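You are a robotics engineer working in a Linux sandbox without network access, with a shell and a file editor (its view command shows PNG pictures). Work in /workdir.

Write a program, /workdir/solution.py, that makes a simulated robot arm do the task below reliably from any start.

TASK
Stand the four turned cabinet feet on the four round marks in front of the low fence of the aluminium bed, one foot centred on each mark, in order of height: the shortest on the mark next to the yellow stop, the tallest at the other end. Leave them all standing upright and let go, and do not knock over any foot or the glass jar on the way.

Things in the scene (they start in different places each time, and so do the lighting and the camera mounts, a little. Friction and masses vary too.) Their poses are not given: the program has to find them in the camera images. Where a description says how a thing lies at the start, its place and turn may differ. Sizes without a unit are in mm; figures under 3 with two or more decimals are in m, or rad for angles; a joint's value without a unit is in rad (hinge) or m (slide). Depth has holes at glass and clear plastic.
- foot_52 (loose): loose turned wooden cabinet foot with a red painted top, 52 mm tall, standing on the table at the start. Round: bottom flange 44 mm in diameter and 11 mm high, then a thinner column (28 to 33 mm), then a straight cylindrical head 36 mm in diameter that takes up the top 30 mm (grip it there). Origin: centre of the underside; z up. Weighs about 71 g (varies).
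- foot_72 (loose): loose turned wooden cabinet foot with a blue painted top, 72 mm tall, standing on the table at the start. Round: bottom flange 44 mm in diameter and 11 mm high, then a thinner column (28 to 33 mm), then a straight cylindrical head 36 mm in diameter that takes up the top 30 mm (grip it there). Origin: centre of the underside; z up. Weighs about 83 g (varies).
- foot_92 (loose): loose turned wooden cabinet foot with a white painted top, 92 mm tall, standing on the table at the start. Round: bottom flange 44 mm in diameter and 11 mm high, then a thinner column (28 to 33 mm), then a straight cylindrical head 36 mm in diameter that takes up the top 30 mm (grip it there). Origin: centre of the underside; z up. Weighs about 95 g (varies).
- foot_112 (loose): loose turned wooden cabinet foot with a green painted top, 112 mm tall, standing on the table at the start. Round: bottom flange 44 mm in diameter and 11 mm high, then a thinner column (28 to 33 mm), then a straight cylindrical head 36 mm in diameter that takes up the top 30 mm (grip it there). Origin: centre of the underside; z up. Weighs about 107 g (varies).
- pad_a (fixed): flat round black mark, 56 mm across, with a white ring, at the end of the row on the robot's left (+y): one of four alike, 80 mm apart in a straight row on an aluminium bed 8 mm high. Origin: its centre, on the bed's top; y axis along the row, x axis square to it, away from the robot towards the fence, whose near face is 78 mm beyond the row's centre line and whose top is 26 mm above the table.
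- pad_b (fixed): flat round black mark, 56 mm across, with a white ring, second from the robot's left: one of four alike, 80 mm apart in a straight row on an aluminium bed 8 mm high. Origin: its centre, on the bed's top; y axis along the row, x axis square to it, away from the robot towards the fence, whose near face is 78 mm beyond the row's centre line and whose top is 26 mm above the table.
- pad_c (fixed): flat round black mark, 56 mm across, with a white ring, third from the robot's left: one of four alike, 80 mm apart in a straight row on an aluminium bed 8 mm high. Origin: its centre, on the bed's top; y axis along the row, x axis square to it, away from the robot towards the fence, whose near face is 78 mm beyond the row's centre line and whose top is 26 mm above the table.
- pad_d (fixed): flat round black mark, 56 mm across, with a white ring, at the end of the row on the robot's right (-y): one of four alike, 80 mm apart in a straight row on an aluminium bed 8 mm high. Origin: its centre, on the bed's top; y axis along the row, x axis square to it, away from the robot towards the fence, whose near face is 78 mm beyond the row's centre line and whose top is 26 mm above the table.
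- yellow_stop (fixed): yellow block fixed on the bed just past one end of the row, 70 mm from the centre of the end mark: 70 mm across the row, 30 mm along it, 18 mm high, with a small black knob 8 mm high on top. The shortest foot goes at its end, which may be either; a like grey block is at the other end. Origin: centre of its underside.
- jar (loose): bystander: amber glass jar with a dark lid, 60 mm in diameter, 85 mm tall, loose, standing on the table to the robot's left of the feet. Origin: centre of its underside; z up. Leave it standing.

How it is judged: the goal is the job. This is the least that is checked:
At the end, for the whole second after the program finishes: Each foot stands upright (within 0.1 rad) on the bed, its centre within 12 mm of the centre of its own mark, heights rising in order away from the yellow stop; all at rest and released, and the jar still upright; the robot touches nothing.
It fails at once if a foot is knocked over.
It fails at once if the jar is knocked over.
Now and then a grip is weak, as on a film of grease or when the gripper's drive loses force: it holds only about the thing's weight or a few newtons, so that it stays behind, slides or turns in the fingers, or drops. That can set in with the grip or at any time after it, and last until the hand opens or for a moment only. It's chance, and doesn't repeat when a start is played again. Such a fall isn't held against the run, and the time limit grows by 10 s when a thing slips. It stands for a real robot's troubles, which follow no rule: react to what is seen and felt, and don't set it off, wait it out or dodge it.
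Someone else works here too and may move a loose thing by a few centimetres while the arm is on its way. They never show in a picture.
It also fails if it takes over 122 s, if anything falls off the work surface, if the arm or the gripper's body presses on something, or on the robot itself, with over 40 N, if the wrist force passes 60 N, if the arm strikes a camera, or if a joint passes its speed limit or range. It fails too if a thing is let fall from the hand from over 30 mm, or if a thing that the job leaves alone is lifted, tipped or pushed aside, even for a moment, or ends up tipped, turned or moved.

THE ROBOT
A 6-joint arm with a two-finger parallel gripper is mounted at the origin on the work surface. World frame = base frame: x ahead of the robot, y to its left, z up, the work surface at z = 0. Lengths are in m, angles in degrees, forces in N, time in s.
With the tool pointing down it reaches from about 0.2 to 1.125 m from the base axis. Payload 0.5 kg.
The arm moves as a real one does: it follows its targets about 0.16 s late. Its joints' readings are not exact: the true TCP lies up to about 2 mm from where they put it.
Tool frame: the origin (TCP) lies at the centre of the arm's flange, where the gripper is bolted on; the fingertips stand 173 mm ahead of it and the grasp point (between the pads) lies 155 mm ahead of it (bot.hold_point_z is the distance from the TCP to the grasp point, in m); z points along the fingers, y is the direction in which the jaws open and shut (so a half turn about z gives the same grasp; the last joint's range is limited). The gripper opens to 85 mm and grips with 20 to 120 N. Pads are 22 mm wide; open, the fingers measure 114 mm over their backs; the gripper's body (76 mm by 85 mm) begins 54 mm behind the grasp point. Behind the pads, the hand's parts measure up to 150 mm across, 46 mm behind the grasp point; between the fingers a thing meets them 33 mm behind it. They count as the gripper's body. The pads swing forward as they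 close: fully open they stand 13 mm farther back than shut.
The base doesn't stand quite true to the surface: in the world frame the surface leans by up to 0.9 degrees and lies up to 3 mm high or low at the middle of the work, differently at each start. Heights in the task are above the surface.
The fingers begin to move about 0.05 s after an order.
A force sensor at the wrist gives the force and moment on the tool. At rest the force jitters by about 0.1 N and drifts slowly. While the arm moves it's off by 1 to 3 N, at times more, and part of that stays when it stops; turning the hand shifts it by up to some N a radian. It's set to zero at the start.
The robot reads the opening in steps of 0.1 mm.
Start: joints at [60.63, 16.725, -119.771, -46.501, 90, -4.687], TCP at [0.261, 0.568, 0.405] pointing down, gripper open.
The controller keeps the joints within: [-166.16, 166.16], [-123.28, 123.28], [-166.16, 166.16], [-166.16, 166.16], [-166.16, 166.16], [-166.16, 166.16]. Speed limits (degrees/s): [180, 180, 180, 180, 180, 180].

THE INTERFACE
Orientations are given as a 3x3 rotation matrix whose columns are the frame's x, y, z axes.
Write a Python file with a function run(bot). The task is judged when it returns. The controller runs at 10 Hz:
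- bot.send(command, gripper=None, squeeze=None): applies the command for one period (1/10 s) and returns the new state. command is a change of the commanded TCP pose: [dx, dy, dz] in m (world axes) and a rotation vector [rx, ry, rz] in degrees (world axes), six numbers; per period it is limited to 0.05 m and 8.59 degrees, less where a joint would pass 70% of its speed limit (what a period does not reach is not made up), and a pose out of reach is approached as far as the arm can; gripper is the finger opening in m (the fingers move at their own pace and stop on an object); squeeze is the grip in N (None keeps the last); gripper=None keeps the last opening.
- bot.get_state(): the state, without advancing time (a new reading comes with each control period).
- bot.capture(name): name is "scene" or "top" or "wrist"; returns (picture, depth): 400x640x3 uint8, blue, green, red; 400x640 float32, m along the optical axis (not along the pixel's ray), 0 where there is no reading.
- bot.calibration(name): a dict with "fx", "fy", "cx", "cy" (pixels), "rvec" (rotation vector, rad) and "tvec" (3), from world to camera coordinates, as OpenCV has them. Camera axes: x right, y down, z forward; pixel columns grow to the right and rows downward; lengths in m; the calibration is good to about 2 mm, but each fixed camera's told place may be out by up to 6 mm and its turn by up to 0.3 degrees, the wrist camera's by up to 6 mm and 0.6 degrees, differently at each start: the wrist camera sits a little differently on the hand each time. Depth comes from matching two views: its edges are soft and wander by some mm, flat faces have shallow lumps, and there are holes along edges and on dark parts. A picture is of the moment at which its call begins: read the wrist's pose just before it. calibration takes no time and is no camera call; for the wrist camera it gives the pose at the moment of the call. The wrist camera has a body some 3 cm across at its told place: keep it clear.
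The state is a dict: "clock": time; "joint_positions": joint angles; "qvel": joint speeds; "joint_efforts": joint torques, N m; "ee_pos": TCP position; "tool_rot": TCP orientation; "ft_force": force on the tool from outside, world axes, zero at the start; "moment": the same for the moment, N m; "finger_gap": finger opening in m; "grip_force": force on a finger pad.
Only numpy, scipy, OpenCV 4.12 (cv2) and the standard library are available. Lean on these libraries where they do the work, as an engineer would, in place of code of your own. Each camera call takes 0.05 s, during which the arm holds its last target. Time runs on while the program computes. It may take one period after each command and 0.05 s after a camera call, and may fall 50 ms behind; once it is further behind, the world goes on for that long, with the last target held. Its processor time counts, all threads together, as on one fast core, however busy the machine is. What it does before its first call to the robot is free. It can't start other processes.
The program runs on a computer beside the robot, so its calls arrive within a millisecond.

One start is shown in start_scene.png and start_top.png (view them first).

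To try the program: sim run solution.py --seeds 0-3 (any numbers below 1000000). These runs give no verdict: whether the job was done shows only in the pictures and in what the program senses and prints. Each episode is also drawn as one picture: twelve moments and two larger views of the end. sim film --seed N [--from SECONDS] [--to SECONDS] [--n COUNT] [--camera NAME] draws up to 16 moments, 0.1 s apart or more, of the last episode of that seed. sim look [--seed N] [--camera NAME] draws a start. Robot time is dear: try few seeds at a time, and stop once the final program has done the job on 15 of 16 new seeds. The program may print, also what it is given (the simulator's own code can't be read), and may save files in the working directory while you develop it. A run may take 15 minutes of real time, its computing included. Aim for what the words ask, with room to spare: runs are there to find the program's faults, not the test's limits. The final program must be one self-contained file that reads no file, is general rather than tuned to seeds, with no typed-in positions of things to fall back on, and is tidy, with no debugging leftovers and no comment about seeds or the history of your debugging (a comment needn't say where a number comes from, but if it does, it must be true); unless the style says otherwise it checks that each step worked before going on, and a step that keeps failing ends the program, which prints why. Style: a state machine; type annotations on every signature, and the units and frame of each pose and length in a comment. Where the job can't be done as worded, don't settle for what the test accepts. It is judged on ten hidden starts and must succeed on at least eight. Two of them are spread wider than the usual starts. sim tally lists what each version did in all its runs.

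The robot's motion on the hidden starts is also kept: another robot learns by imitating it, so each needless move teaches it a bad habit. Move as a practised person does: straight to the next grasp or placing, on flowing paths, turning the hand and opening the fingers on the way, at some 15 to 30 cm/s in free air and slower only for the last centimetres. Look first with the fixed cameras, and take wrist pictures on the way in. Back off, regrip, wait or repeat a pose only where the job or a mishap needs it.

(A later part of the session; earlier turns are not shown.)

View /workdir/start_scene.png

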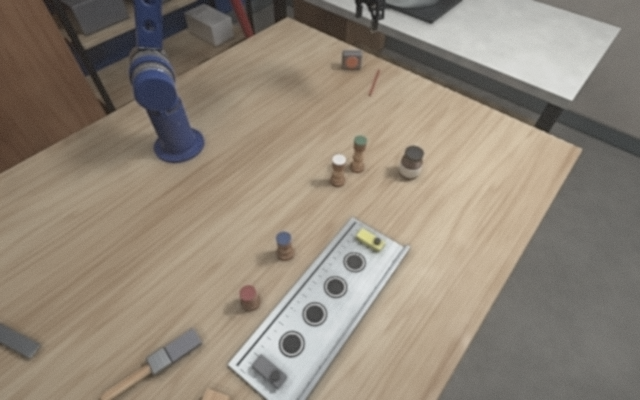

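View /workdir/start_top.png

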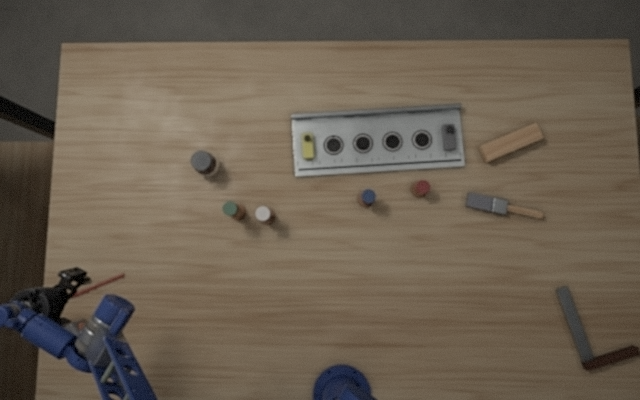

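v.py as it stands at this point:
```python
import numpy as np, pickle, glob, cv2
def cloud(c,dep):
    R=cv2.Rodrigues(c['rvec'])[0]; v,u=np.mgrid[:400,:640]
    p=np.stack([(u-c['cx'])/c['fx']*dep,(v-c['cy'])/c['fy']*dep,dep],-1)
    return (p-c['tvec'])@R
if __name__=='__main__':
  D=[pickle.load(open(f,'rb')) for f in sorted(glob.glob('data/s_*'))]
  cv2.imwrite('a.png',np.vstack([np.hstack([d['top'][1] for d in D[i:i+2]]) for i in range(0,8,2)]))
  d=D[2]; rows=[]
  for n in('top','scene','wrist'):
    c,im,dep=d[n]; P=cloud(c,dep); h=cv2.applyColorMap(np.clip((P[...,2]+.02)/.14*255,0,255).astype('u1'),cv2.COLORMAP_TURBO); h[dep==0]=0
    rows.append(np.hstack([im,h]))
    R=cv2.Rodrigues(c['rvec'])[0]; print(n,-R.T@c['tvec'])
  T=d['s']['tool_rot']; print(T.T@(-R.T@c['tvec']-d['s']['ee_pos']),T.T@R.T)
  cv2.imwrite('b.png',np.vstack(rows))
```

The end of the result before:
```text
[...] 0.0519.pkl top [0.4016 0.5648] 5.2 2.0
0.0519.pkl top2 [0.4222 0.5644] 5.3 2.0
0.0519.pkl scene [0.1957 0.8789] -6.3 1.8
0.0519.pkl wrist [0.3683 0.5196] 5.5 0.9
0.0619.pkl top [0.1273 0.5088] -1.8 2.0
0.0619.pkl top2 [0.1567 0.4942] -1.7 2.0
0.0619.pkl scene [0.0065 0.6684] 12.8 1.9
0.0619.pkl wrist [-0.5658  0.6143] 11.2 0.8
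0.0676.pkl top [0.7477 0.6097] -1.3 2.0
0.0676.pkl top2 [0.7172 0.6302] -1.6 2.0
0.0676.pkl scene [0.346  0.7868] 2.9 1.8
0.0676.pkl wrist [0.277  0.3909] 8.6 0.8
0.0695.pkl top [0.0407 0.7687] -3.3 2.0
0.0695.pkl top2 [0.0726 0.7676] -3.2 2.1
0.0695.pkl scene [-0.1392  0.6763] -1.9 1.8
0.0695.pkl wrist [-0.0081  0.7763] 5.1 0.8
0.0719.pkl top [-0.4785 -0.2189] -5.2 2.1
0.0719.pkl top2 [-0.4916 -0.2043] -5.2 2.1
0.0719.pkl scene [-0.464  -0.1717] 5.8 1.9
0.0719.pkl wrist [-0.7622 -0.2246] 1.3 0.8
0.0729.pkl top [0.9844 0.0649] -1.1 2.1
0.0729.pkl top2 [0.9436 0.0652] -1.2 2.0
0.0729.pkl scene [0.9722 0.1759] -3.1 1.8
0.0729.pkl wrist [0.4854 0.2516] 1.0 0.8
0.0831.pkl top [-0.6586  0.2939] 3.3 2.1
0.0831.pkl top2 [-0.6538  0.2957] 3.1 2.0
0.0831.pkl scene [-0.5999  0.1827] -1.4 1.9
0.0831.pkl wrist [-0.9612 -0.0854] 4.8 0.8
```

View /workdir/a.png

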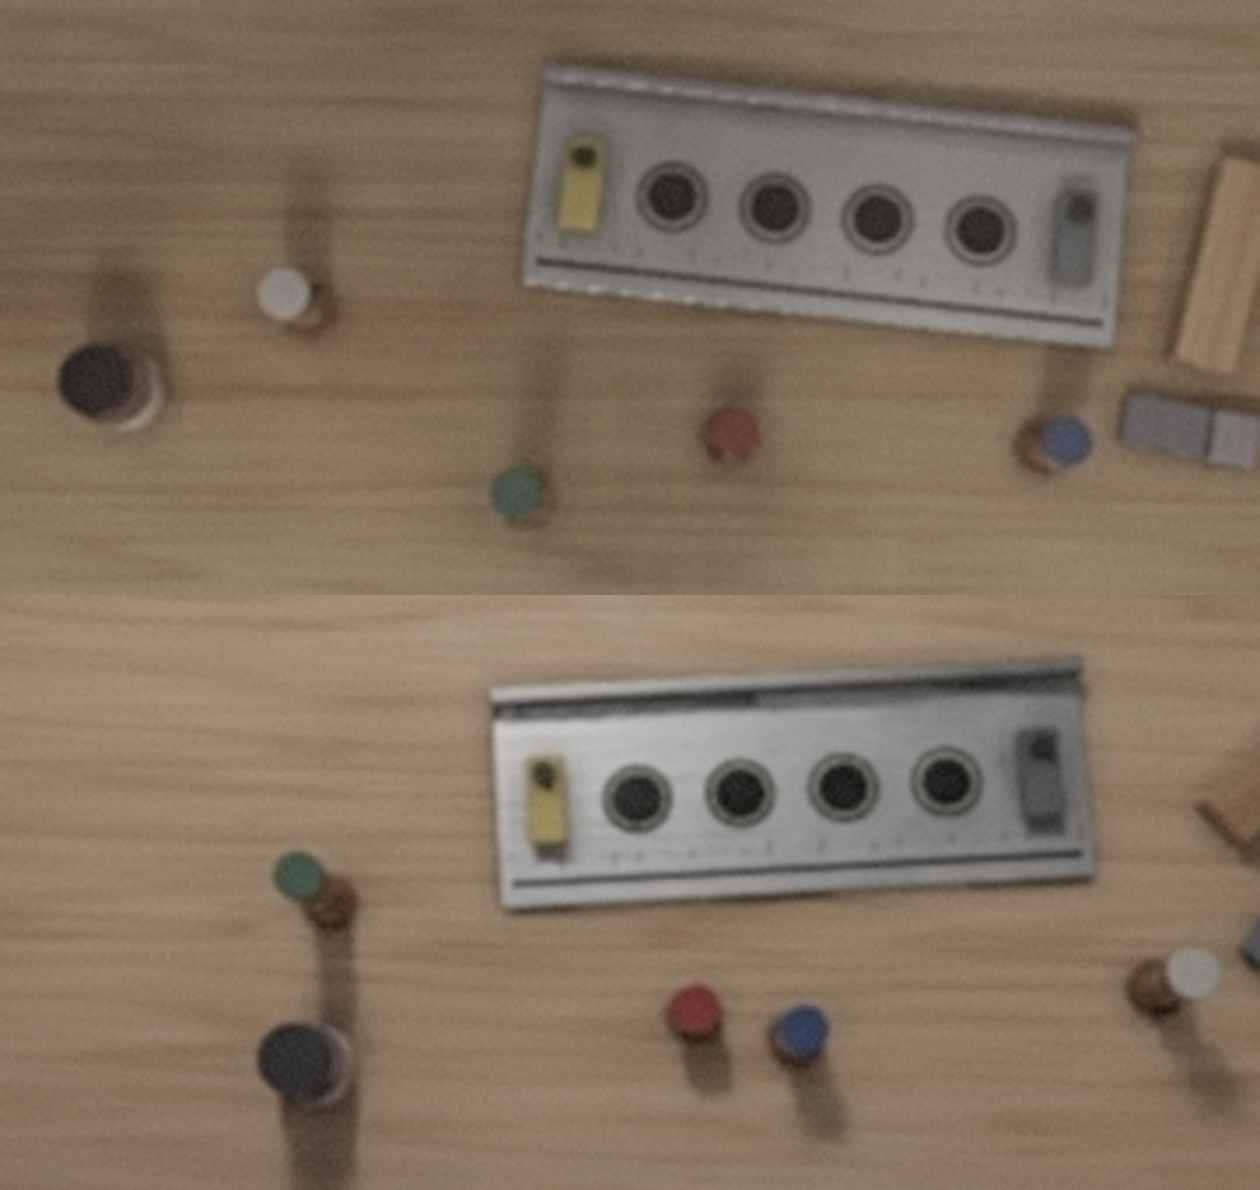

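```bash
cd /workdir; cat > v3.py <<'E'
from v import *
np.set_printoptions(precision=1,suppress=True)
D=[pickle.load(open(f,'rb')) for f in sorted(glob.glob('data/s_*'))]
rows=[];pl=[]
for d in D:
    c,im,dep=d['wrist']; s=d['s']
    g=(255*(im/255.)**.6).astype('u1')
    g=cv2.resize(g,None,fx=3,fy=3,interpolation=cv2.INTER_CUBIC)
    K=np.array([[c['fx'],0,c['cx']],[0,c['fy'],c['cy']],[0,0,1]])
    for sy in(-1,1):
      q=np.array([[11,42.7*sy,123],[11,42.7*sy,160],[-11,42.7*sy,160],[-11,42.7*sy,123]])/1e3
      uv=cv2.projectPoints(q@s['tool_rot'].T+s['ee_pos'],c['rvec'],c['tvec'],K,None)[0]
      cv2.polylines(g,[(uv*3+1).astype('i4')],True,(0,255,0))
    rows.append(np.hstack([g[750:,330:690],g[750:,1200:1620]]))
    P=((cloud(c,dep)-s['ee_pos'])@s['tool_rot'])[(dep>0)&(dep<.2)]*1e3
    a=np.zeros((400,780,3),'u1')
    for p in P:
      if p[2]>100 and p[2]<178:
        cv2.circle(a,(int(300+p[1]*4),int((p[2]-90)*4)),0,(255,255,255))
        cv2.circle(a,(int(690+p[0]*4),int((p[2]-90)*4)),0,(0,255,255) if p[1]>0 else (255,100,0))
    for x in(300-171,300+171,690-44,690+44): cv2.line(a,(x,0),(x,400),(0,0,255))
    cv2.line(a,(0,280),(780,280),(0,0,255)); pl.append(a)
cv2.imwrite('a.png',np.vstack([np.hstack(rows[i:i+2]) for i in range(0,8,2)]))
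cv2.imwrite('b.png',np.vstack([np.hstack(pl[i:i+2]) for i in range(0,8,2)]))
E
python3 v3.py
```

View /workdir/a.png

View /workdir/b.png

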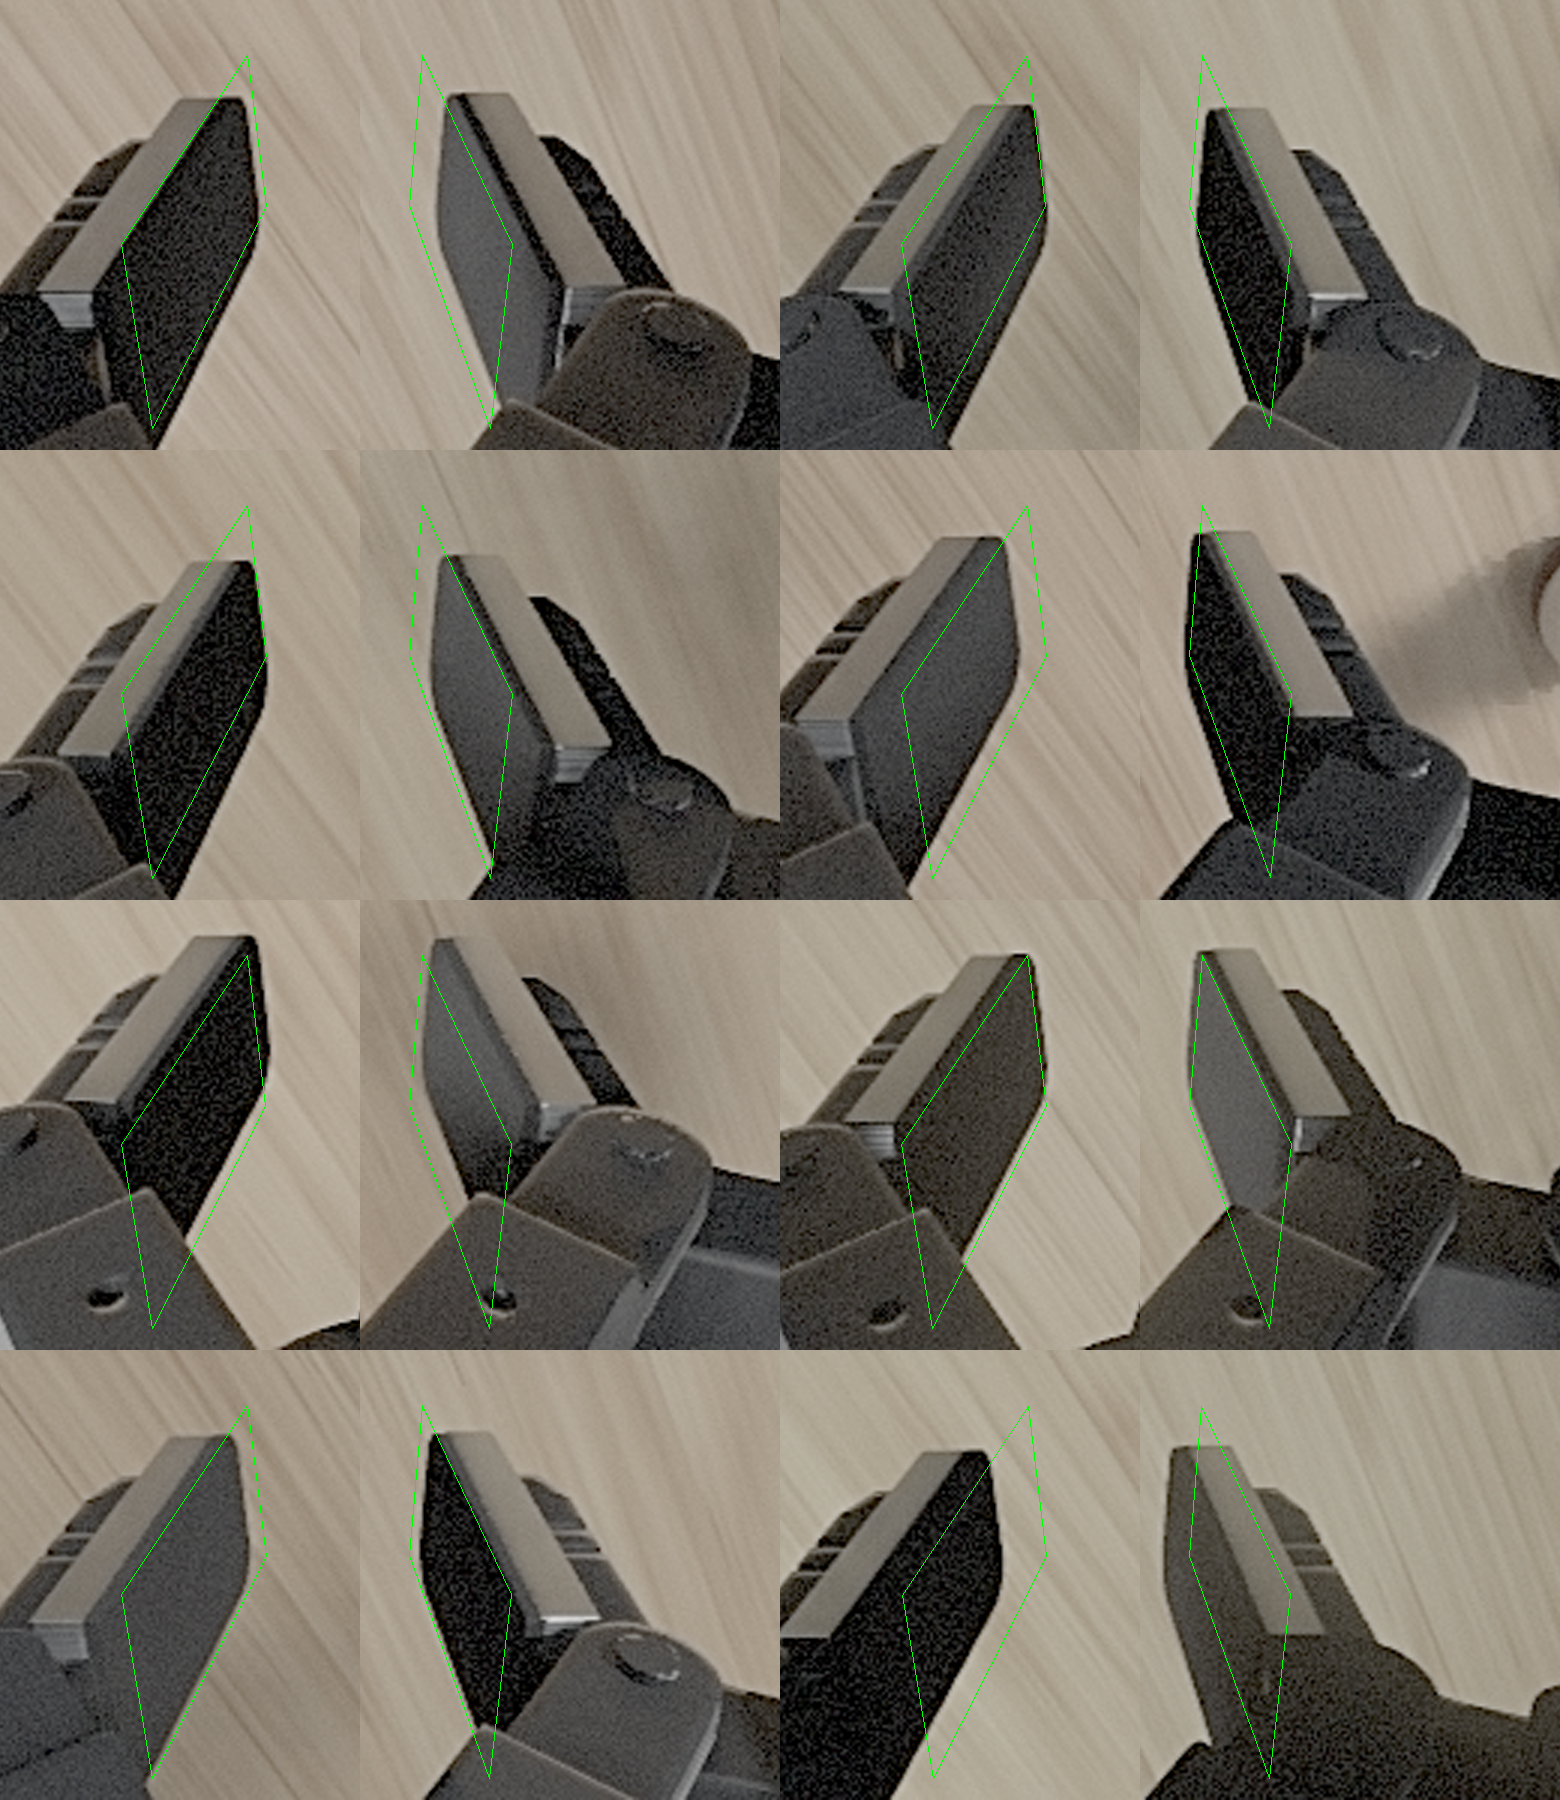

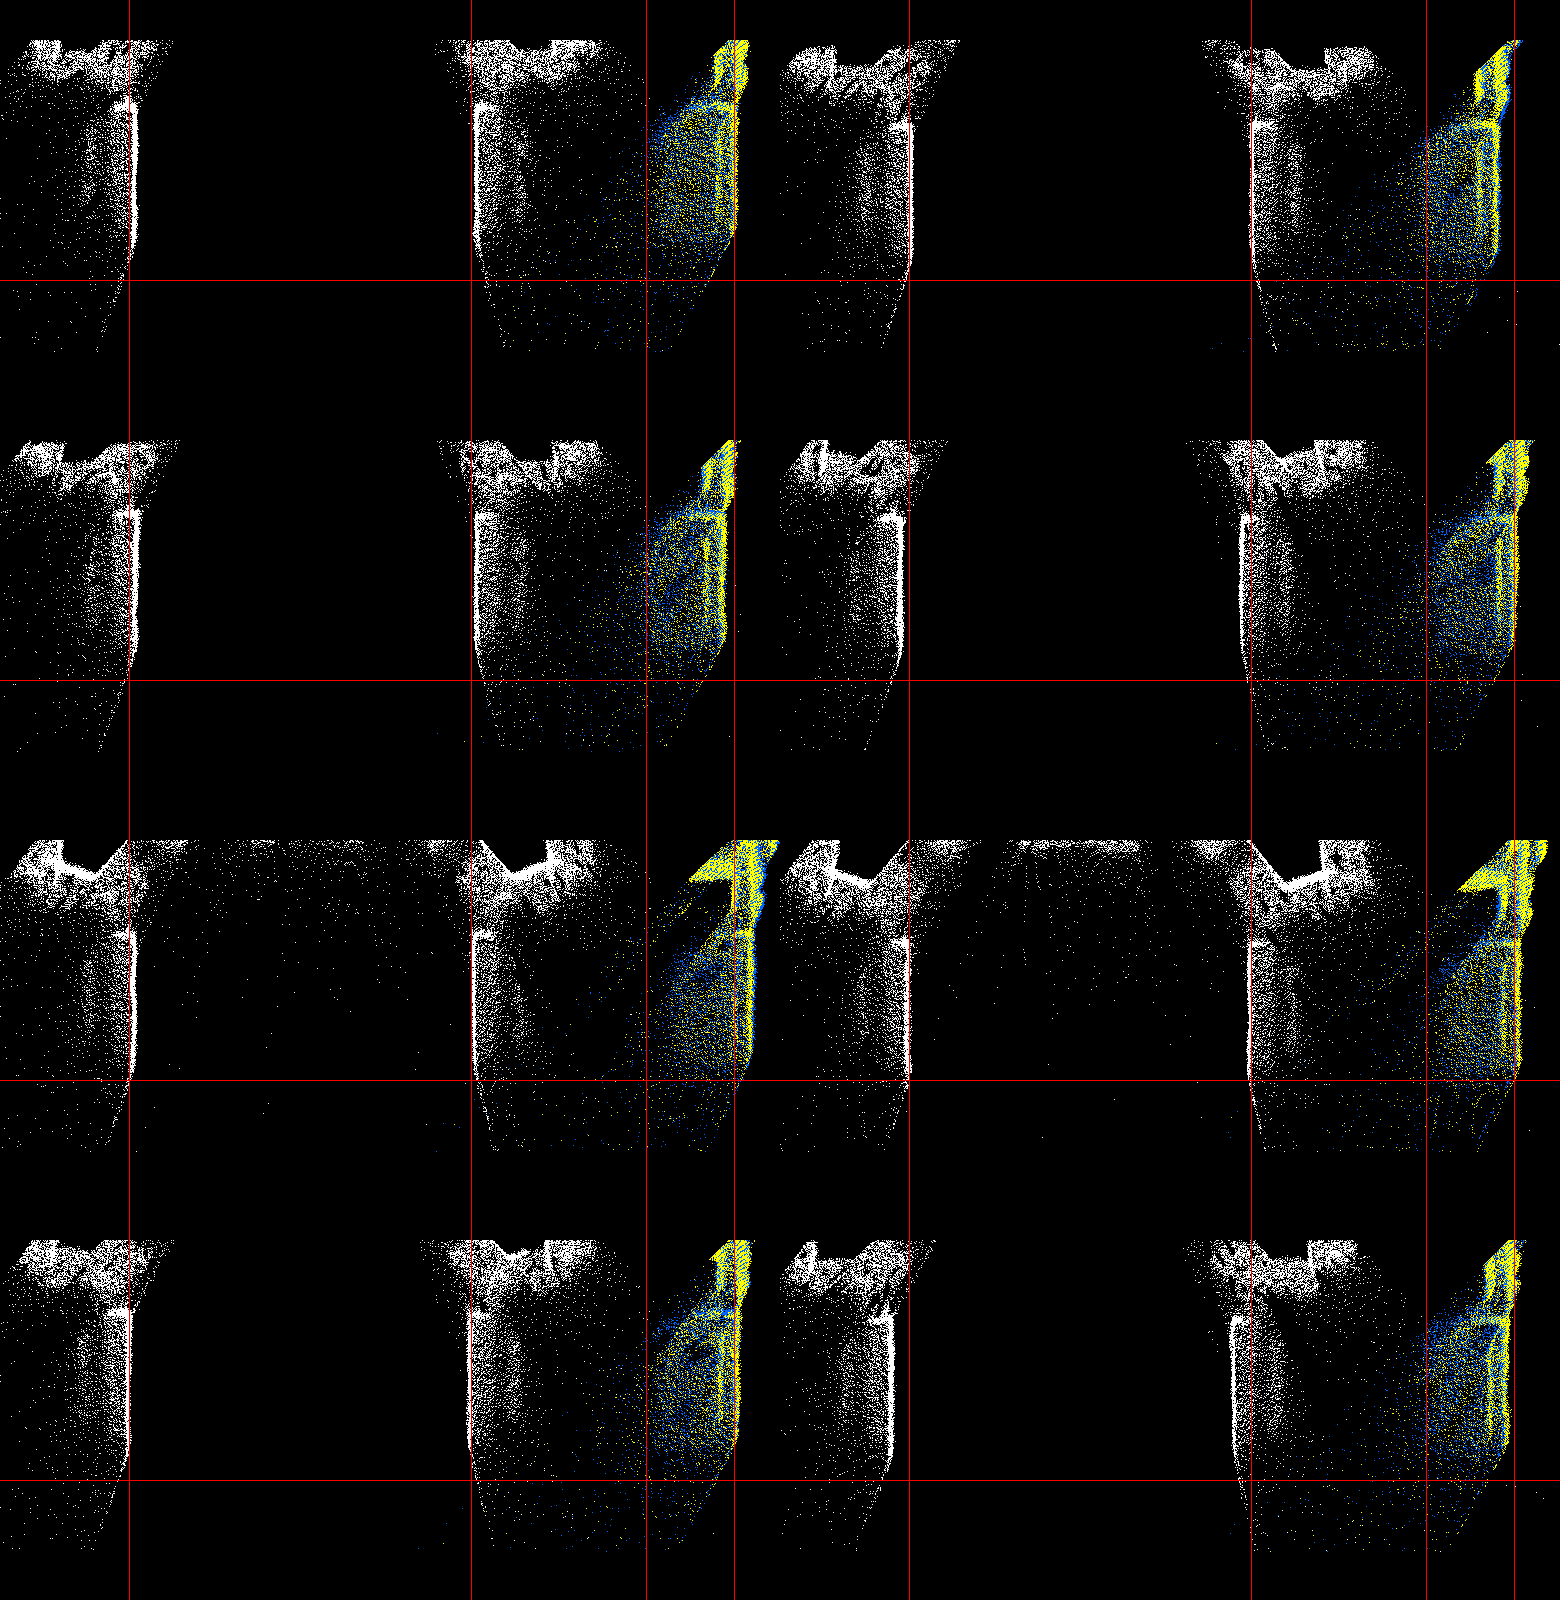

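```bash
cd /workdir; cat > p1.py <<'E'
"""Stand four cabinet feet on their marks, in order of height from the yellow stop.

Units: m, rad, N and s, unless a comment says otherwise.
World frame: the robot's base frame (x ahead, y left, z up).
Hand frame: the tool's axes (z along the fingers, y across the jaws), origin at the grasp point.
A pose is [x, y, z, yaw, pitch]: the grasp point (m, world), the heading of the hand's x axis
about world z (rad) and the hand's lean about its jaw axis (rad, 0 = pointing down).
"""
from __future__ import annotations

import itertools
from dataclasses import dataclass
from enum import Enum, auto
from typing import Any, Callable

import cv2
import numpy as np
from scipy import ndimage
from scipy.interpolate import BSpline
from scipy.optimize import least_squares
from scipy.spatial.transform import Rotation

Array = np.ndarray
UP = np.array([0.0, 0.0, 1.0])  # world

# The things: sizes in m, each in its own frame.
FOOT_HEIGHTS = (0.052, 0.072, 0.092, 0.112)
HEAD_RADIUS, HEAD_LENGTH = 0.018, 0.030
FLANGE_RADIUS, FLANGE_LENGTH = 0.022, 0.011
COLUMN_RADIUS = 0.015
JAR_RADIUS, JAR_HEIGHT = 0.030, 0.085
MARK_RADIUS, MARK_PITCH = 0.028, 0.080
MARK_RING = (0.020, 0.024)  # inner and outer radius of the white ring
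MARK_PLACES = MARK_PITCH * (np.arange(4) - 1.5)  # along the row, from its centre
STOP_PLACE = MARK_PLACES[-1] + 0.070  # along the row, from its centre
BED_HEIGHT = 0.008
BED_HALF_LENGTH, BED_FRONT, BED_BACK = 0.228, 0.075, 0.090  # from the row's centre

# The part of the table that is searched (m, world x and y) and the cell of its maps (m).
AREA_LOW, AREA_HIGH = np.array([0.16, -0.62]), np.array([0.92, 0.62])
CELL = 0.002
MAP_SHAPE = tuple(np.round((AREA_HIGH - AREA_LOW) / CELL).astype(int))

# The gripper: m, hand frame.
PAD_HALF_WIDTH = 0.011
OPEN_PAD_REAR = -0.032  # z of the pads' rear ends when fully open
TIP_REACH = 0.018  # z of the fingertips when shut


class Failure(Exception):
    """A step cannot be done; the message says why."""


# ---------------------------------------------------------------- geometry

def heading(angle: float) -> Array:
    """Level unit vector (world) at an angle (rad) from world x."""
    return np.array([np.cos(angle), np.sin(angle), 0.0])


def distance(a: Array, b: Array) -> Array:
    """Level distance (m) between points (m, world)."""
    return np.hypot(a[..., 0] - b[..., 0], a[..., 1] - b[..., 1])


def orientation(pose: Array) -> Array:
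    """Rotation matrices from the hand frame to the world for one or more poses."""
    return Rotation.from_euler("ZY", pose[..., 3:]).as_matrix() * [1.0, -1.0, -1.0]


def cells(points: Array) -> tuple[Array, Array]:
    """Map indices of points (m, world)."""
    index = np.rint((points[..., :2] - AREA_LOW) / CELL).astype(int)
    return index[..., 0].clip(0, MAP_SHAPE[0] - 1), index[..., 1].clip(0, MAP_SHAPE[1] - 1)


def in_area(points: Array) -> Array:
    """Which points (m, world) are over the searched part of the table."""
    x, y = points[..., 0], points[..., 1]
    return (x > AREA_LOW[0]) & (x < AREA_HIGH[0]) & (y > AREA_LOW[1]) & (y < AREA_HIGH[1])


def plane_z(plane: Array, points: Array) -> Array:
    """z (m, world) of the plane [dz/dx, dz/dy, z at the origin] under points (m, world)."""
    return plane[0] * points[..., 0] + plane[1] * points[..., 1] + plane[2]


def densest(values: Array, width: float) -> float:
    """Mean of the values (m) in the window of that width (m) which holds most of them."""
    if len(values) < 10:
        raise Failure("too few depth readings to measure a face")
    values = np.sort(values)
    ends = np.searchsorted(values, values + width)
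    first = int(np.argmax(ends - np.arange(len(values))))
    return float(values[first:ends[first]].mean())


@dataclass(eq=False)
class Foot:
    """A foot's place, in the world frame or, for a grip, in the hand frame."""
    height: float  # m
    head: Array  # m, centre of the head
    axis: Array  # unit vector from the underside to the painted top

    @property
    def name(self) -> str:
        return f"foot_{self.height * 1000:.0f}"

    @property
    def base(self) -> Array:
        """Centre of the underside (m, same frame)."""
        return self.head - self.axis * (self.height - HEAD_LENGTH / 2)

    @property
    def upright(self) -> bool:
        return bool(self.axis[2] > 0.9)

    def gaps(self, points: Array) -> Array:
        """Signed distance (m) from the foot's surface to points (m, same frame)."""
        offset = points - self.base
        along = offset @ self.axis
        radial = np.linalg.norm(offset - along[..., None] * self.axis, axis=-1)
        parts = []
        for radius, low, high in ((FLANGE_RADIUS, 0.0, FLANGE_LENGTH), (COLUMN_RADIUS, 0.0, self.height),
                                  (HEAD_RADIUS, self.height - HEAD_LENGTH, self.height)):
            side, end = radial - radius, np.maximum(low - along, along - high)
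            parts.append(np.hypot(side.clip(0), end.clip(0)) + np.minimum(np.maximum(side, end), 0))
        return np.min(parts, axis=0)


def fit_foot(points: Array, model: Callable[[Array], Foot], count: int) -> tuple[Foot, float]:
    """Fit a model with `count` parameters (m, from zero) to points (m, the model's frame).

    Returns the foot and the share of the points that lie on it.
    """
    points = points[::1 + len(points) // 400]
    fit = least_squares(lambda mm: 1000 * model(mm / 1000).gaps(points), np.zeros(count),
                        loss="cauchy", f_scale=1.5, x_scale=5.0, max_nfev=12, ftol=1e-3)
    return model(fit.x / 1000), float(np.mean(np.abs(fit.fun) < 2.5))


# ---------------------------------------------------------------- pictures

class View:
    """One picture, with its depth readings as points (m, world)."""

    def __init__(self, bot: Any, camera: str, shift: Array) -> None:
        """`shift` (m, world) corrects the camera's told place."""
        told = bot.calibration(camera)
        self.picture, depth = bot.capture(camera)
        self.rotation = cv2.Rodrigues(np.asarray(told["rvec"], float))[0]  # world to camera
        self.origin = shift - self.rotation.T @ told["tvec"]  # m, world
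        self.matrix = np.array([[told["fx"], 0, told["cx"]], [0, told["fy"], told["cy"]], [0, 0, 1]])
        stride = 2 if camera == "wrist" else 1
        rows, columns = np.ogrid[:depth.shape[0]:stride, :depth.shape[1]:stride]
        depth = np.ascontiguousarray(cv2.medianBlur(depth, 3)[::stride, ::stride])
        local = np.dstack([(columns - told["cx"]) / told["fx"] * depth,
                           (rows - told["cy"]) / told["fy"] * depth, depth]).astype(np.float32)
        self.points = cv2.transform(local, np.c_[self.rotation.T, self.origin])
        self.colours = self.picture[::stride, ::stride]
        self.pixel = depth * (stride / told["fx"])  # m, width of each reading
        self.valid = depth > 0
        self.solid = self.valid & (self.slope(depth) < 4.0)  # without the smear behind edges

    def slope(self, values: Array) -> Array:
        """Change of per-reading values (m) per m across the line of sight."""
        values = values.astype(np.float32)
        change = cv2.magnitude(cv2.Sobel(values, -1, 1, 0), cv2.Sobel(values, -1, 0, 1)) / 8
        return change / np.maximum(self.pixel, 1e-6)

    def overhead(self, plane: Array, corner: Array, shape: tuple[int, int], cell: float) -> Array:
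        """The picture laid on a plane: rows along world x from `corner` (m, world), `cell` m apart."""
        first = np.r_[corner[:2], plane_z(plane, corner)] - self.origin
        axes = np.c_[cell * np.array([0, 1, plane[1]]), cell * np.array([1, 0, plane[0]]), first]
        return cv2.warpPerspective(self.picture, self.matrix @ self.rotation @ axes, shape[::-1],
                                   flags=cv2.INTER_LINEAR | cv2.WARP_INVERSE_MAP)


@dataclass
class Top:
    """A raised level face."""
    centre: Array  # m, world
    radius: float  # m
    roundness: float  # short axis over long axis


def find_table(view: View) -> Array:
    """The table's plane (world) as this camera has it."""
    points = view.points[view.valid & in_area(view.points)][::11]
    points = points[np.abs(points[:, 2]) < 0.04]
    if len(points) < 500:
        raise Failure("the table is not in view")
    terms = np.c_[points[:, :2], np.ones(len(points))]
    plane = np.zeros(3)
    for band in (0.04, 0.012, 0.006, 0.004, 0.004):  # m
        near = np.abs(points[:, 2] - terms @ plane) < band
        plane = np.linalg.lstsq(terms[near], points[near, 2], rcond=None)[0]
    return plane


def find_tops(view: View, raised: Array) -> list[Top]:
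    """The level faces among the readings in the mask `raised`."""
    level = (raised & (view.slope(view.points[..., 2]) < 0.7)).astype(np.uint8)
    _, labels = cv2.connectedComponents(cv2.morphologyEx(level, cv2.MORPH_OPEN, np.ones((3, 3))))
    tops = []
    for label, box in enumerate(ndimage.find_objects(labels), 1):
        points = view.points[box][labels[box] == label]
        if len(points) < 20:
            continue
        outline = cv2.convexHull(1000 * points[:, :2])  # mm, world
        moments, sides = cv2.moments(outline), cv2.minAreaRect(outline)[1]
        if moments["m00"] > 0:
            middle = np.array([moments["m10"], moments["m01"]]) / moments["m00"] / 1000
            tops.append(Top(np.r_[middle, np.median(points[:, 2])],
                            np.sqrt(moments["m00"] / np.pi) / 1000, min(sides) / max(sides)))
    return tops


def mark_scores(overhead: Array, cell: float) -> Array:
    """How like a mark's centre (-1 to 1) each pixel of an overhead picture is; `cell` in m."""
    half = round((MARK_RADIUS + 0.004) / cell)
    radius = cell * np.hypot(*np.ogrid[-half:half + 1, -half:half + 1])
    bright = (radius > MARK_RADIUS) | ((radius > MARK_RING[0]) & (radius < MARK_RING[1]))
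    grey = cv2.GaussianBlur(cv2.cvtColor(overhead, cv2.COLOR_BGR2GRAY).astype(np.float32), None, 0.7)
    pattern = cv2.GaussianBlur(bright.astype(np.float32), None, 1.2)
    return np.pad(cv2.matchTemplate(grey, pattern, cv2.TM_CCOEFF_NORMED), half)


def find_row(view: View, table: Array) -> tuple[Array, Array]:
    """The row's centre (m, world xy) and its unit direction away from the yellow stop."""
    overhead = view.overhead(table + BED_HEIGHT * UP, AREA_LOW, MAP_SHAPE, CELL)
    scores = mark_scores(overhead, CELL)
    peaks = np.argwhere((scores == cv2.dilate(scores, np.ones((21, 21)))) & (scores > 0.6))
    spots = AREA_LOW + CELL * peaks[np.argsort(-scores[tuple(peaks.T)])[:8]]
    for four in map(np.array, itertools.combinations(spots, 4)):
        four = four[np.argsort(four[:, 1])]
        along, centre = np.polyfit(MARK_PLACES, four, 1)
        along /= np.linalg.norm(along)
        if distance(four, centre + np.outer(MARK_PLACES, along)).max() < 0.006:
            break
    else:
        raise Failure("the row of four marks is not in view")
    yellowness = []
    for end in (-STOP_PLACE, STOP_PLACE):
        i, j = cells(centre + end * along)
        blue, green, red = np.median(overhead[i - 5:i + 6, j - 4:j + 5], axis=(0, 1))
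        yellowness.append(1 - blue / max(min(green, red), 1))
    if abs(yellowness[0] - yellowness[1]) < 0.08:
        raise Failure("the yellow stop cannot be told from the grey one")
    return centre, along * np.sign(yellowness[0] - yellowness[1])


def find_wrist_shift(points: Array, gap: float) -> Array:
    """The wrist camera's mounting error (m, hand frame), from its points (m, hand frame) on the
    pads, which stand fully open, `gap` m apart."""
    x, y, z = points.T
    pads = (z > OPEN_PAD_REAR + 0.008) & (z < OPEN_PAD_REAR + 0.026)
    middle = np.mean([densest(y[pads & (side * y > 0)], 0.001) for side in (-1, 1)])
    front = np.percentile(x[pads], 93)
    behind_face = np.abs(y - middle) - gap / 2
    rear_ends = ((behind_face > 0.0015) & (behind_face < 0.005) & (x > front - 0.007) & (x < front - 0.001)
                 & (np.abs(z - OPEN_PAD_REAR) < 0.009))
    shift = np.array([PAD_HALF_WIDTH - front, -middle, OPEN_PAD_REAR - densest(z[rear_ends], 0.0015)])
    return shift.clip(-0.008, 0.008)
E
cat > t1.py <<'E'
from p1 import *
import pickle,glob,time
np.set_printoptions(precision=1,suppress=True)
class B:
    def __init__(s,d): s.d=d
    def calibration(s,n): return s.d[n][0]
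    def capture(s,n): return s.d[n][1:]
for f in sorted(glob.glob('data/s_*')):
    d=pickle.load(open(f,'rb')); b=B(d); s=d['s']
    v=View(b,'wrist',np.zeros(3)); print(f,1e3*find_wrist_shift((v.points[v.valid]-s['ee_pos'])@s['tool_rot']-UP*d['h'],s['finger_gap']))
    for n in('top','scene'):
        t=time.time(); v=View(b,n,np.zeros(3)); t1=time.time();pl=find_table(v); h=v.points[...,2]-plane_z(pl,v.points)
        T=find_tops(v,v.valid&(h>.04)&(h<.135)&in_area(v.points)); t2=time.time()
        try: r=find_row(v,pl); print(n,r[0]*1e3,r[1]*100,t1-t,t2-t1,time.time()-t2)
        except Failure as e: print(e)
        for t in sorted(T,key=lambda t:t.centre[2]-plane_z(pl,t.centre)): print('   ',t.centre[:2]*1e3,'h %.1f r %.1f %.2f'%(1e3*(t.centre[2]-plane_z(pl,t.centre)),t.radius*1e3,t.roundness))
E
python3 t1.py
```

```text
data/s_0.0496.pkl [-0.2 -1.4  6.2]
top [642. -92.] [-10.  -99.5] 0.015222787857055664 0.010706663131713867 0.011853456497192383
    [468.3 -16.2] h 53.4 r 6.2 0.79
    [ 465.  -257.2] h 72.3 r 7.4 0.75
    [499.7 444.1] h 84.4 r 18.4 0.92
    [561.1 312.3] h 91.7 r 8.8 0.46
    [422.2 139. ] h 109.5 r 7.9 0.72
scene [646.  -88.5] [-10.  -99.5] 0.00587010383605957 0.008052349090576172 0.0054929256439208984
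    [472.8 -15.3] h 53.5 r 11.0 0.54
    [ 470.2 -254.7] h 71.6 r 11.5 0.82
    [507.2 438.6] h 83.7 r 15.6 0.95
    [569.2 307.6] h 89.9 r 7.2 1.00
    [427.  136.9] h 110.5 r 10.6 0.80
data/s_0.0519.pkl [ 4.1 -0.3  1.3]
top [608. -53.] [-20.1 -98. ] 0.004296779632568359 0.00921177864074707 0.005414247512817383
    [456.2  78.8] h 53.4 r 9.2 0.98
    [436.9 310.9] h 72.2 r 8.1 0.72
    [488.3 404.9] h 84.5 r 18.8 0.83
    [475.3 -26.9] h 90.9 r 6.2 0.80
    [ 344.8 -287.6] h 111.2 r 9.3 0.91
scene [598. -48.] [-19.9 -98. ] 0.0050427913665771484 0.0077288150787353516 0.005406856536865234
    [449.4  88.3] h 54.3 r 11.1 0.74
    [480.  413.1] h 84.6 r 17.3 0.99
    [469.8 -22.5] h 90.2 r 9.4 0.73
    [ 334.3 -288.2] h 112.3 r 10.8 0.78
data/s_0.0619.pkl [ 2.7 -1.4  3.9]
top [694. -76.] [ -5.  -99.9] 0.002060413360595703 0.008986949920654297 0.005461215972900391
    [538.2  76.3] h 51.9 r 7.0 0.98
    [580.8 304.5] h 72.0 r 7.0 0.99
    [462.4 469.1] h 87.2 r 19.3 0.70
    [553.5 -78.5] h 90.5 r 7.3 0.83
    [ 480.  -117.1] h 111.1 r 9.9 0.96
scene [685.5 -78. ] [ -5.7 -99.8] 0.0020580291748046875 0.007626771926879883 0.005510568618774414
    [531.4  69.6] h 51.0 r 10.6 0.78
    [570.5 299.4] h 73.5 r 8.7 0.61
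    [460.6 456.5] h 86.5 r 17.2 0.74
    [547.3 -84.3] h 91.7 r 11.0 0.68
    [ 480.  -121.3] h 111.4 r 10.1 0.86
data/s_0.0676.pkl [-0.2  2.3  3.3]
top [650.5 -36. ] [  8.2 -99.7] 0.002363443374633789 0.008849382400512695 0.005602359771728516
    [470.8  37.7] h 50.0 r 7.1 0.99
    [461.2 -39.3] h 72.5 r 8.1 0.98
    [425.6 317.9] h 84.6 r 18.2 0.95
    [ 499.9 -313.6] h 91.3 r 6.4 0.68
    [551.2 316.6] h 110.0 r 8.2 0.97
scene [649. -32.] [  7.5 -99.7] 0.006442546844482422 0.007895708084106445 0.007583141326904297
    [475.6  41.3] h 51.7 r 10.4 0.58
    [463.8 -37. ] h 71.4 r 9.7 0.79
    [429.8 320.9] h 82.6 r 16.8 0.78
    [ 503.9 -312.4] h 91.6 r 11.9 0.95
    [554.8 316.1] h 111.3 r 8.7 0.65
data/s_0.0695.pkl [-4.7 -1.  -0.6]
top [615.5  84. ] [-8.2 99.7] 0.002233266830444336 0.00897979736328125 0.005380868911743164
    [458. 144.] h 51.0 r 7.4 0.84
    [ 535.7 -318.6] h 70.9 r 6.7 0.73
    [532.1 437.8] h 83.3 r 18.2 0.86
    [418.7 -58.6] h 90.5 r 6.7 1.00
    [ 468.5 -121.9] h 112.0 r 6.9 0.85
the row of four marks is not in view
    [461.4 141.1] h 51.0 r 7.4 0.63
    [ 541.4 -323.7] h 72.8 r 10.3 0.85
    [532.6 435.6] h 84.0 r 17.2 0.98
    [421.5 -62.8] h 92.6 r 10.6 0.52
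    [ 473.9 -127. ] h 110.6 r 11.4 0.96
data/s_0.0719.pkl [-1.1  0.4 -2.8]
top [ 647. -103.] [17.4 98.5] 0.005293846130371094 0.008888006210327148 0.005654573440551758
    [423.1  17.3] h 52.6 r 6.4 0.81
    [500.5 256.8] h 71.5 r 7.5 0.83
    [559.3 340.3] h 85.1 r 18.4 0.91
    [ 358.7 -259.2] h 110.8 r 6.3 0.66
scene [646. -99.] [16.4 98.6] 0.005095243453979492 0.008593559265136719 0.0072481632232666016
    [423.8  16.4] h 52.5 r 9.3 0.79
    [559.2 344.4] h 84.7 r 19.3 0.90
    [ 486.5 -108.1] h 93.3 r 8.5 0.47
    [ 367.7 -268.1] h 112.0 r 9.5 0.69
data/s_0.0729.pkl [-0.8  0.2  4.6]
top [656.5  22. ] [-15.8  98.7] 0.0020966529846191406 0.008336782455444336 0.005397319793701172
    [464.1  96.1] h 51.0 r 6.8 0.67
    [ 393.7 -283.8] h 72.7 r 6.7 0.66
    [571.5 389.5] h 81.8 r 21.3 0.97
    [372.1 191.6] h 92.5 r 7.1 0.86
    [ 393.5 -172.9] h 112.2 r 6.5 0.98
scene [655.  27.] [-16.   98.7] 0.00223541259765625 0.007470130920410156 0.0052602291107177734
    [466.4  94.4] h 50.4 r 10.1 0.69
    [ 397.1 -282.9] h 71.5 r 10.1 0.95
    [567.8 390.9] h 84.9 r 17.1 0.77
    [376.9 190.1] h 91.8 r 6.8 0.74
    [ 392.8 -172.8] h 111.7 r 11.5 0.87
data/s_0.0831.pkl [2.1 4.4 2.9]
top [661.5 133. ] [ 15.7 -98.8] 0.002039194107055664 0.00848245620727539 0.005358695983886719
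    [533.8  39. ] h 52.5 r 7.0 0.98
    [ 456.4 -139. ] h 71.5 r 6.0 0.78
    [519.9 472.8] h 86.0 r 16.6 0.64
    [405.7 175.2] h 88.1 r 5.8 0.49
    [ 377.4 -210.8] h 110.8 r 8.2 0.81
scene [669. 125.] [ 16.  -98.7] 0.0021593570709228516 0.007706642150878906 0.005507230758666992
    [543.3  27.6] h 50.7 r 10.5 0.72
    [ 464.8 -151.3] h 70.4 r 10.8 0.69
    [527.  468.3] h 82.8 r 16.1 0.70
    [408.7 168.6] h 91.5 r 9.7 0.69
    [ 386.9 -222.2] h 111.1 r 9.4 0.61
```

```bash
cd /workdir; python3 - <<'E'
s=open('p1.py').read()
a=s.index('def find_tops'); b=s.index('def mark_scores')
s=s[:a]+'''def find_tops(view: View, raised: Array) -> list[Top]:
    """The level faces in the mask `raised`: found by depth, outlined by their colour."""
    _, labels = cv2.connectedComponents((raised & (view.slope(view.points[..., 2]) < 0.8)).astype(np.uint8))
    tops = []
    for label, box in enumerate(ndimage.find_objects(labels), 1):
        widths = view.pixel[box][labels[box] == label]
        if np.sum(widths ** 2) < (0.007 if len(widths) < 15 else 0.010) ** 2:
            continue
        rim = int(HEAD_RADIUS / widths[0])
        box = tuple(slice(max(side.start - rim, 0), side.stop + rim) for side in box)
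        core, z = labels[box] == label, view.points[box][..., 2]
        level = np.median(z[core])
        lab = cv2.cvtColor(cv2.GaussianBlur(view.colours[box] / np.float32(255), None, 0.6), cv2.COLOR_BGR2Lab)
        alike = np.linalg.norm((lab - np.median(lab[core], axis=0)) * [0.6, 1, 1], axis=-1) < 8
        parts, _ = ndimage.label(alike & (~view.valid[box] | (np.abs(z - level + 0.010) < 0.018)))
        rows, columns = np.nonzero(parts == 1 + np.argmax(np.bincount(parts[core], minlength=2)[1:]))
        if len(rows) < 20:
            continue
        face = view.at_level(rows + box[0].start, columns + box[1].start, level)
        outline = cv2.convexHull((1000 * face[:, :2]).astype(np.float32))  # mm, world
        moments, sides = cv2.moments(outline), cv2.minAreaRect(outline)[1]
        if moments["m00"] > 0:
            middle = np.array([moments["m10"], moments["m01"]]) / moments["m00"] / 1000
            tops.append(Top(np.r_[middle, level], np.sqrt(moments["m00"] / np.pi) / 1000, min(sides) / max(sides)))
    return tops


'''+s[b:]
s=s.replace('''    def overhead(self''','''    def at_level(self, rows: Array, columns: Array, level: float) -> Array:
        """Where (m, world) the rays of these readings cross z = `level` (m, world)."""
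        pixels = np.c_[columns * self.stride, rows * self.stride, np.ones(len(rows))]
        rays = pixels @ np.linalg.inv(self.matrix).T @ self.rotation
        return self.origin + rays * (level - self.origin[2]) / rays[:, 2:]

    def overhead(self''').replace("        stride = 2 if","        self.stride = stride = 2 if")
open('p1.py','w').write(s)
E
python3 t1.py
```

```text
data/s_0.0496.pkl [-0.2 -1.4  6.2]
top [642. -92.] [-10.  -99.5] 0.006319761276245117 0.10041356086730957 0.010438680648803711
    [467.3 -17.4] h 53.3 r 16.7 0.92
    [ 463.5 -257.6] h 71.8 r 14.4 0.99
    [498.6 441.4] h 84.0 r 26.2 0.96
    [562.6 310. ] h 91.5 r 17.6 0.93
    [419.9 137.7] h 109.4 r 17.1 0.96
scene [646.  -88.5] [-10.  -99.5] 0.006258487701416016 0.009837627410888672 0.005152702331542969
    [475.2 -18.8] h 53.4 r 17.2 0.99
    [ 467.8 -255. ] h 71.5 r 15.0 1.00
    [509.6 430.8] h 83.6 r 29.5 0.59
    [564.5 310. ] h 89.9 r 16.9 0.97
    [425.2 136.7] h 110.5 r 16.4 0.98
data/s_0.0519.pkl [ 4.1 -0.3  1.3]
top [608. -53.] [-20.1 -98. ] 0.0028748512268066406 0.009783506393432617 0.005367279052734375
    [455.7  80.9] h 53.1 r 14.7 1.00
    [437.1 311.9] h 72.0 r 14.2 0.86
    [487.1 409.3] h 84.5 r 24.4 1.00
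    [475.5 -25.2] h 90.8 r 16.3 1.00
    [ 340.4 -288.7] h 111.1 r 15.1 0.97
scene [598. -48.] [-19.9 -98. ] 0.005480289459228516 0.009489774703979492 0.005243062973022461
    [450.1  83.7] h 54.2 r 15.2 0.96
    [428.1 318.1] h 71.4 r 13.4 0.79
    [488.1 398.2] h 84.3 r 31.4 0.51
    [465.1 -19.2] h 90.1 r 16.8 0.98
    [ 331.6 -288.2] h 112.3 r 16.4 0.91
data/s_0.0619.pkl [ 2.7 -1.4  3.9]
top [694. -76.] [ -5.  -99.9] 0.0019958019256591797 0.009988546371459961 0.005152225494384766
    [535.8  74. ] h 51.6 r 14.8 0.99
    [579.1 303.5] h 71.7 r 12.9 0.97
    [463.5 459.3] h 86.7 r 28.5 0.78
    [552.1 -78.7] h 90.1 r 16.4 0.99
    [ 481.5 -121.1] h 111.0 r 16.2 0.99
scene [685.5 -78. ] [ -5.7 -99.8] 0.0031816959381103516 0.009008646011352539 0.0052793025970458984
    [528.9  72.2] h 50.6 r 19.1 0.84
    [572.9 296.4] h 73.7 r 14.3 0.90
    [459.3 458.8] h 86.2 r 24.9 0.86
    [543.5 -81.7] h 91.4 r 16.7 0.94
    [ 475.8 -123. ] h 111.4 r 18.4 0.88
data/s_0.0676.pkl [-0.2  2.3  3.3]
top [650.5 -36. ] [  8.2 -99.7] 0.0026938915252685547 0.009579181671142578 0.005484342575073242
    [473.4  36.1] h 49.8 r 14.4 0.90
    [456.7 -42.1] h 72.5 r 13.2 1.00
    [422.1 316.9] h 84.4 r 26.7 0.99
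    [ 503.3 -314.9] h 91.2 r 16.0 0.92
    [551.9 319.2] h 109.9 r 15.2 0.96
scene [649. -32.] [  7.5 -99.7] 0.0031163692474365234 0.010161161422729492 0.007302761077880859
    [474.7  36.8] h 51.6 r 17.0 0.95
    [457.9 -39.6] h 71.3 r 15.1 1.00
    [434.6 309.2] h 82.5 r 34.0 0.62
    [ 501.3 -311.5] h 91.5 r 17.3 0.89
    [554.7 318.1] h 110.8 r 19.0 0.73
data/s_0.0695.pkl [-4.7 -1.  -0.6]
top [615.5  84. ] [-8.2 99.7] 0.0025827884674072266 0.010451316833496094 0.005449771881103516
    [458.4 141.7] h 50.9 r 15.6 1.00
    [ 536.  -322.7] h 70.9 r 12.9 0.89
    [532.5 430.7] h 83.4 r 28.1 0.76
    [420.6 -60.1] h 90.3 r 16.5 0.86
    [ 469.9 -125.4] h 112.0 r 15.8 0.92
the row of four marks is not in view
    [458.9 140.7] h 50.9 r 17.7 0.97
    [ 540.  -324.6] h 72.7 r 14.0 0.94
    [532.  437.6] h 83.6 r 23.8 0.90
    [421.3 -62.9] h 92.5 r 17.0 0.95
    [ 471.6 -126.6] h 110.5 r 17.4 0.93
data/s_0.0719.pkl [-1.1  0.4 -2.8]
top [ 647. -103.] [17.4 98.5] 0.0033490657806396484 0.011011362075805664 0.005388498306274414
    [422.3  17. ] h 52.3 r 14.6 1.00
    [502.7 256. ] h 71.2 r 13.3 0.98
    [559.8 341. ] h 85.1 r 26.1 0.97
    [ 487.  -106.7] h 95.1 r 16.8 0.93
    [ 361.8 -268.3] h 111.0 r 15.7 0.91
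scene [646. -99.] [16.4 98.6] 0.0031423568725585938 0.009201288223266602 0.007002592086791992
    [424.1  16.1] h 52.4 r 14.6 0.80
    [501.6 253.8] h 74.3 r 13.0 0.96
    [566.6 330.5] h 84.5 r 32.1 0.59
    [ 486.1 -105.9] h 93.1 r 16.8 0.91
    [ 361.8 -266.8] h 111.7 r 17.3 0.98
data/s_0.0729.pkl [-0.8  0.2  4.6]
top [656.5  22. ] [-15.8  98.7] 0.0024328231811523438 0.010766744613647461 0.005697011947631836
    [465.1  93.2] h 50.6 r 14.9 0.88
    [ 393.  -284.2] h 72.2 r 13.2 0.97
    [570.5 391.9] h 81.7 r 25.1 0.93
    [373.8 190.8] h 92.3 r 16.6 0.92
    [ 393.  -174.1] h 111.9 r 15.7 0.92
scene [655.  27.] [-16.   98.7] 0.0032396316528320312 0.00934600830078125 0.005330562591552734
    [465.6  94.6] h 50.4 r 13.7 0.89
    [ 394.1 -281.2] h 71.4 r 13.8 0.92
    [574.  375.2] h 84.6 r 29.5 0.52
    [372.9 194.8] h 91.3 r 17.0 0.90
    [ 394.6 -171.9] h 111.6 r 15.9 0.95
data/s_0.0831.pkl [2.1 4.4 2.9]
top [661.5 133. ] [ 15.7 -98.8] 0.0020122528076171875 0.010092020034790039 0.005517005920410156
    [535.5  37.9] h 52.3 r 15.2 0.99
    [ 456.1 -140.2] h 71.3 r 12.8 0.98
    [519.7 470.3] h 85.9 r 25.9 0.97
    [404.6 176.5] h 87.0 r 16.8 0.93
    [ 378.3 -213.4] h 110.7 r 16.0 0.88
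scene [669. 125.] [ 16.  -98.7] 0.0021736621856689453 0.01019906997680664 0.005797147750854492
    [543.4  28.7] h 50.5 r 16.4 0.90
    [ 461.8 -150.5] h 70.3 r 14.2 0.97
    [532.3 456.1] h 82.6 r 28.2 0.59
    [408.  168.2] h 91.4 r 16.8 0.91
    [ 383.2 -223.6] h 111.0 r 16.5 0.97
```

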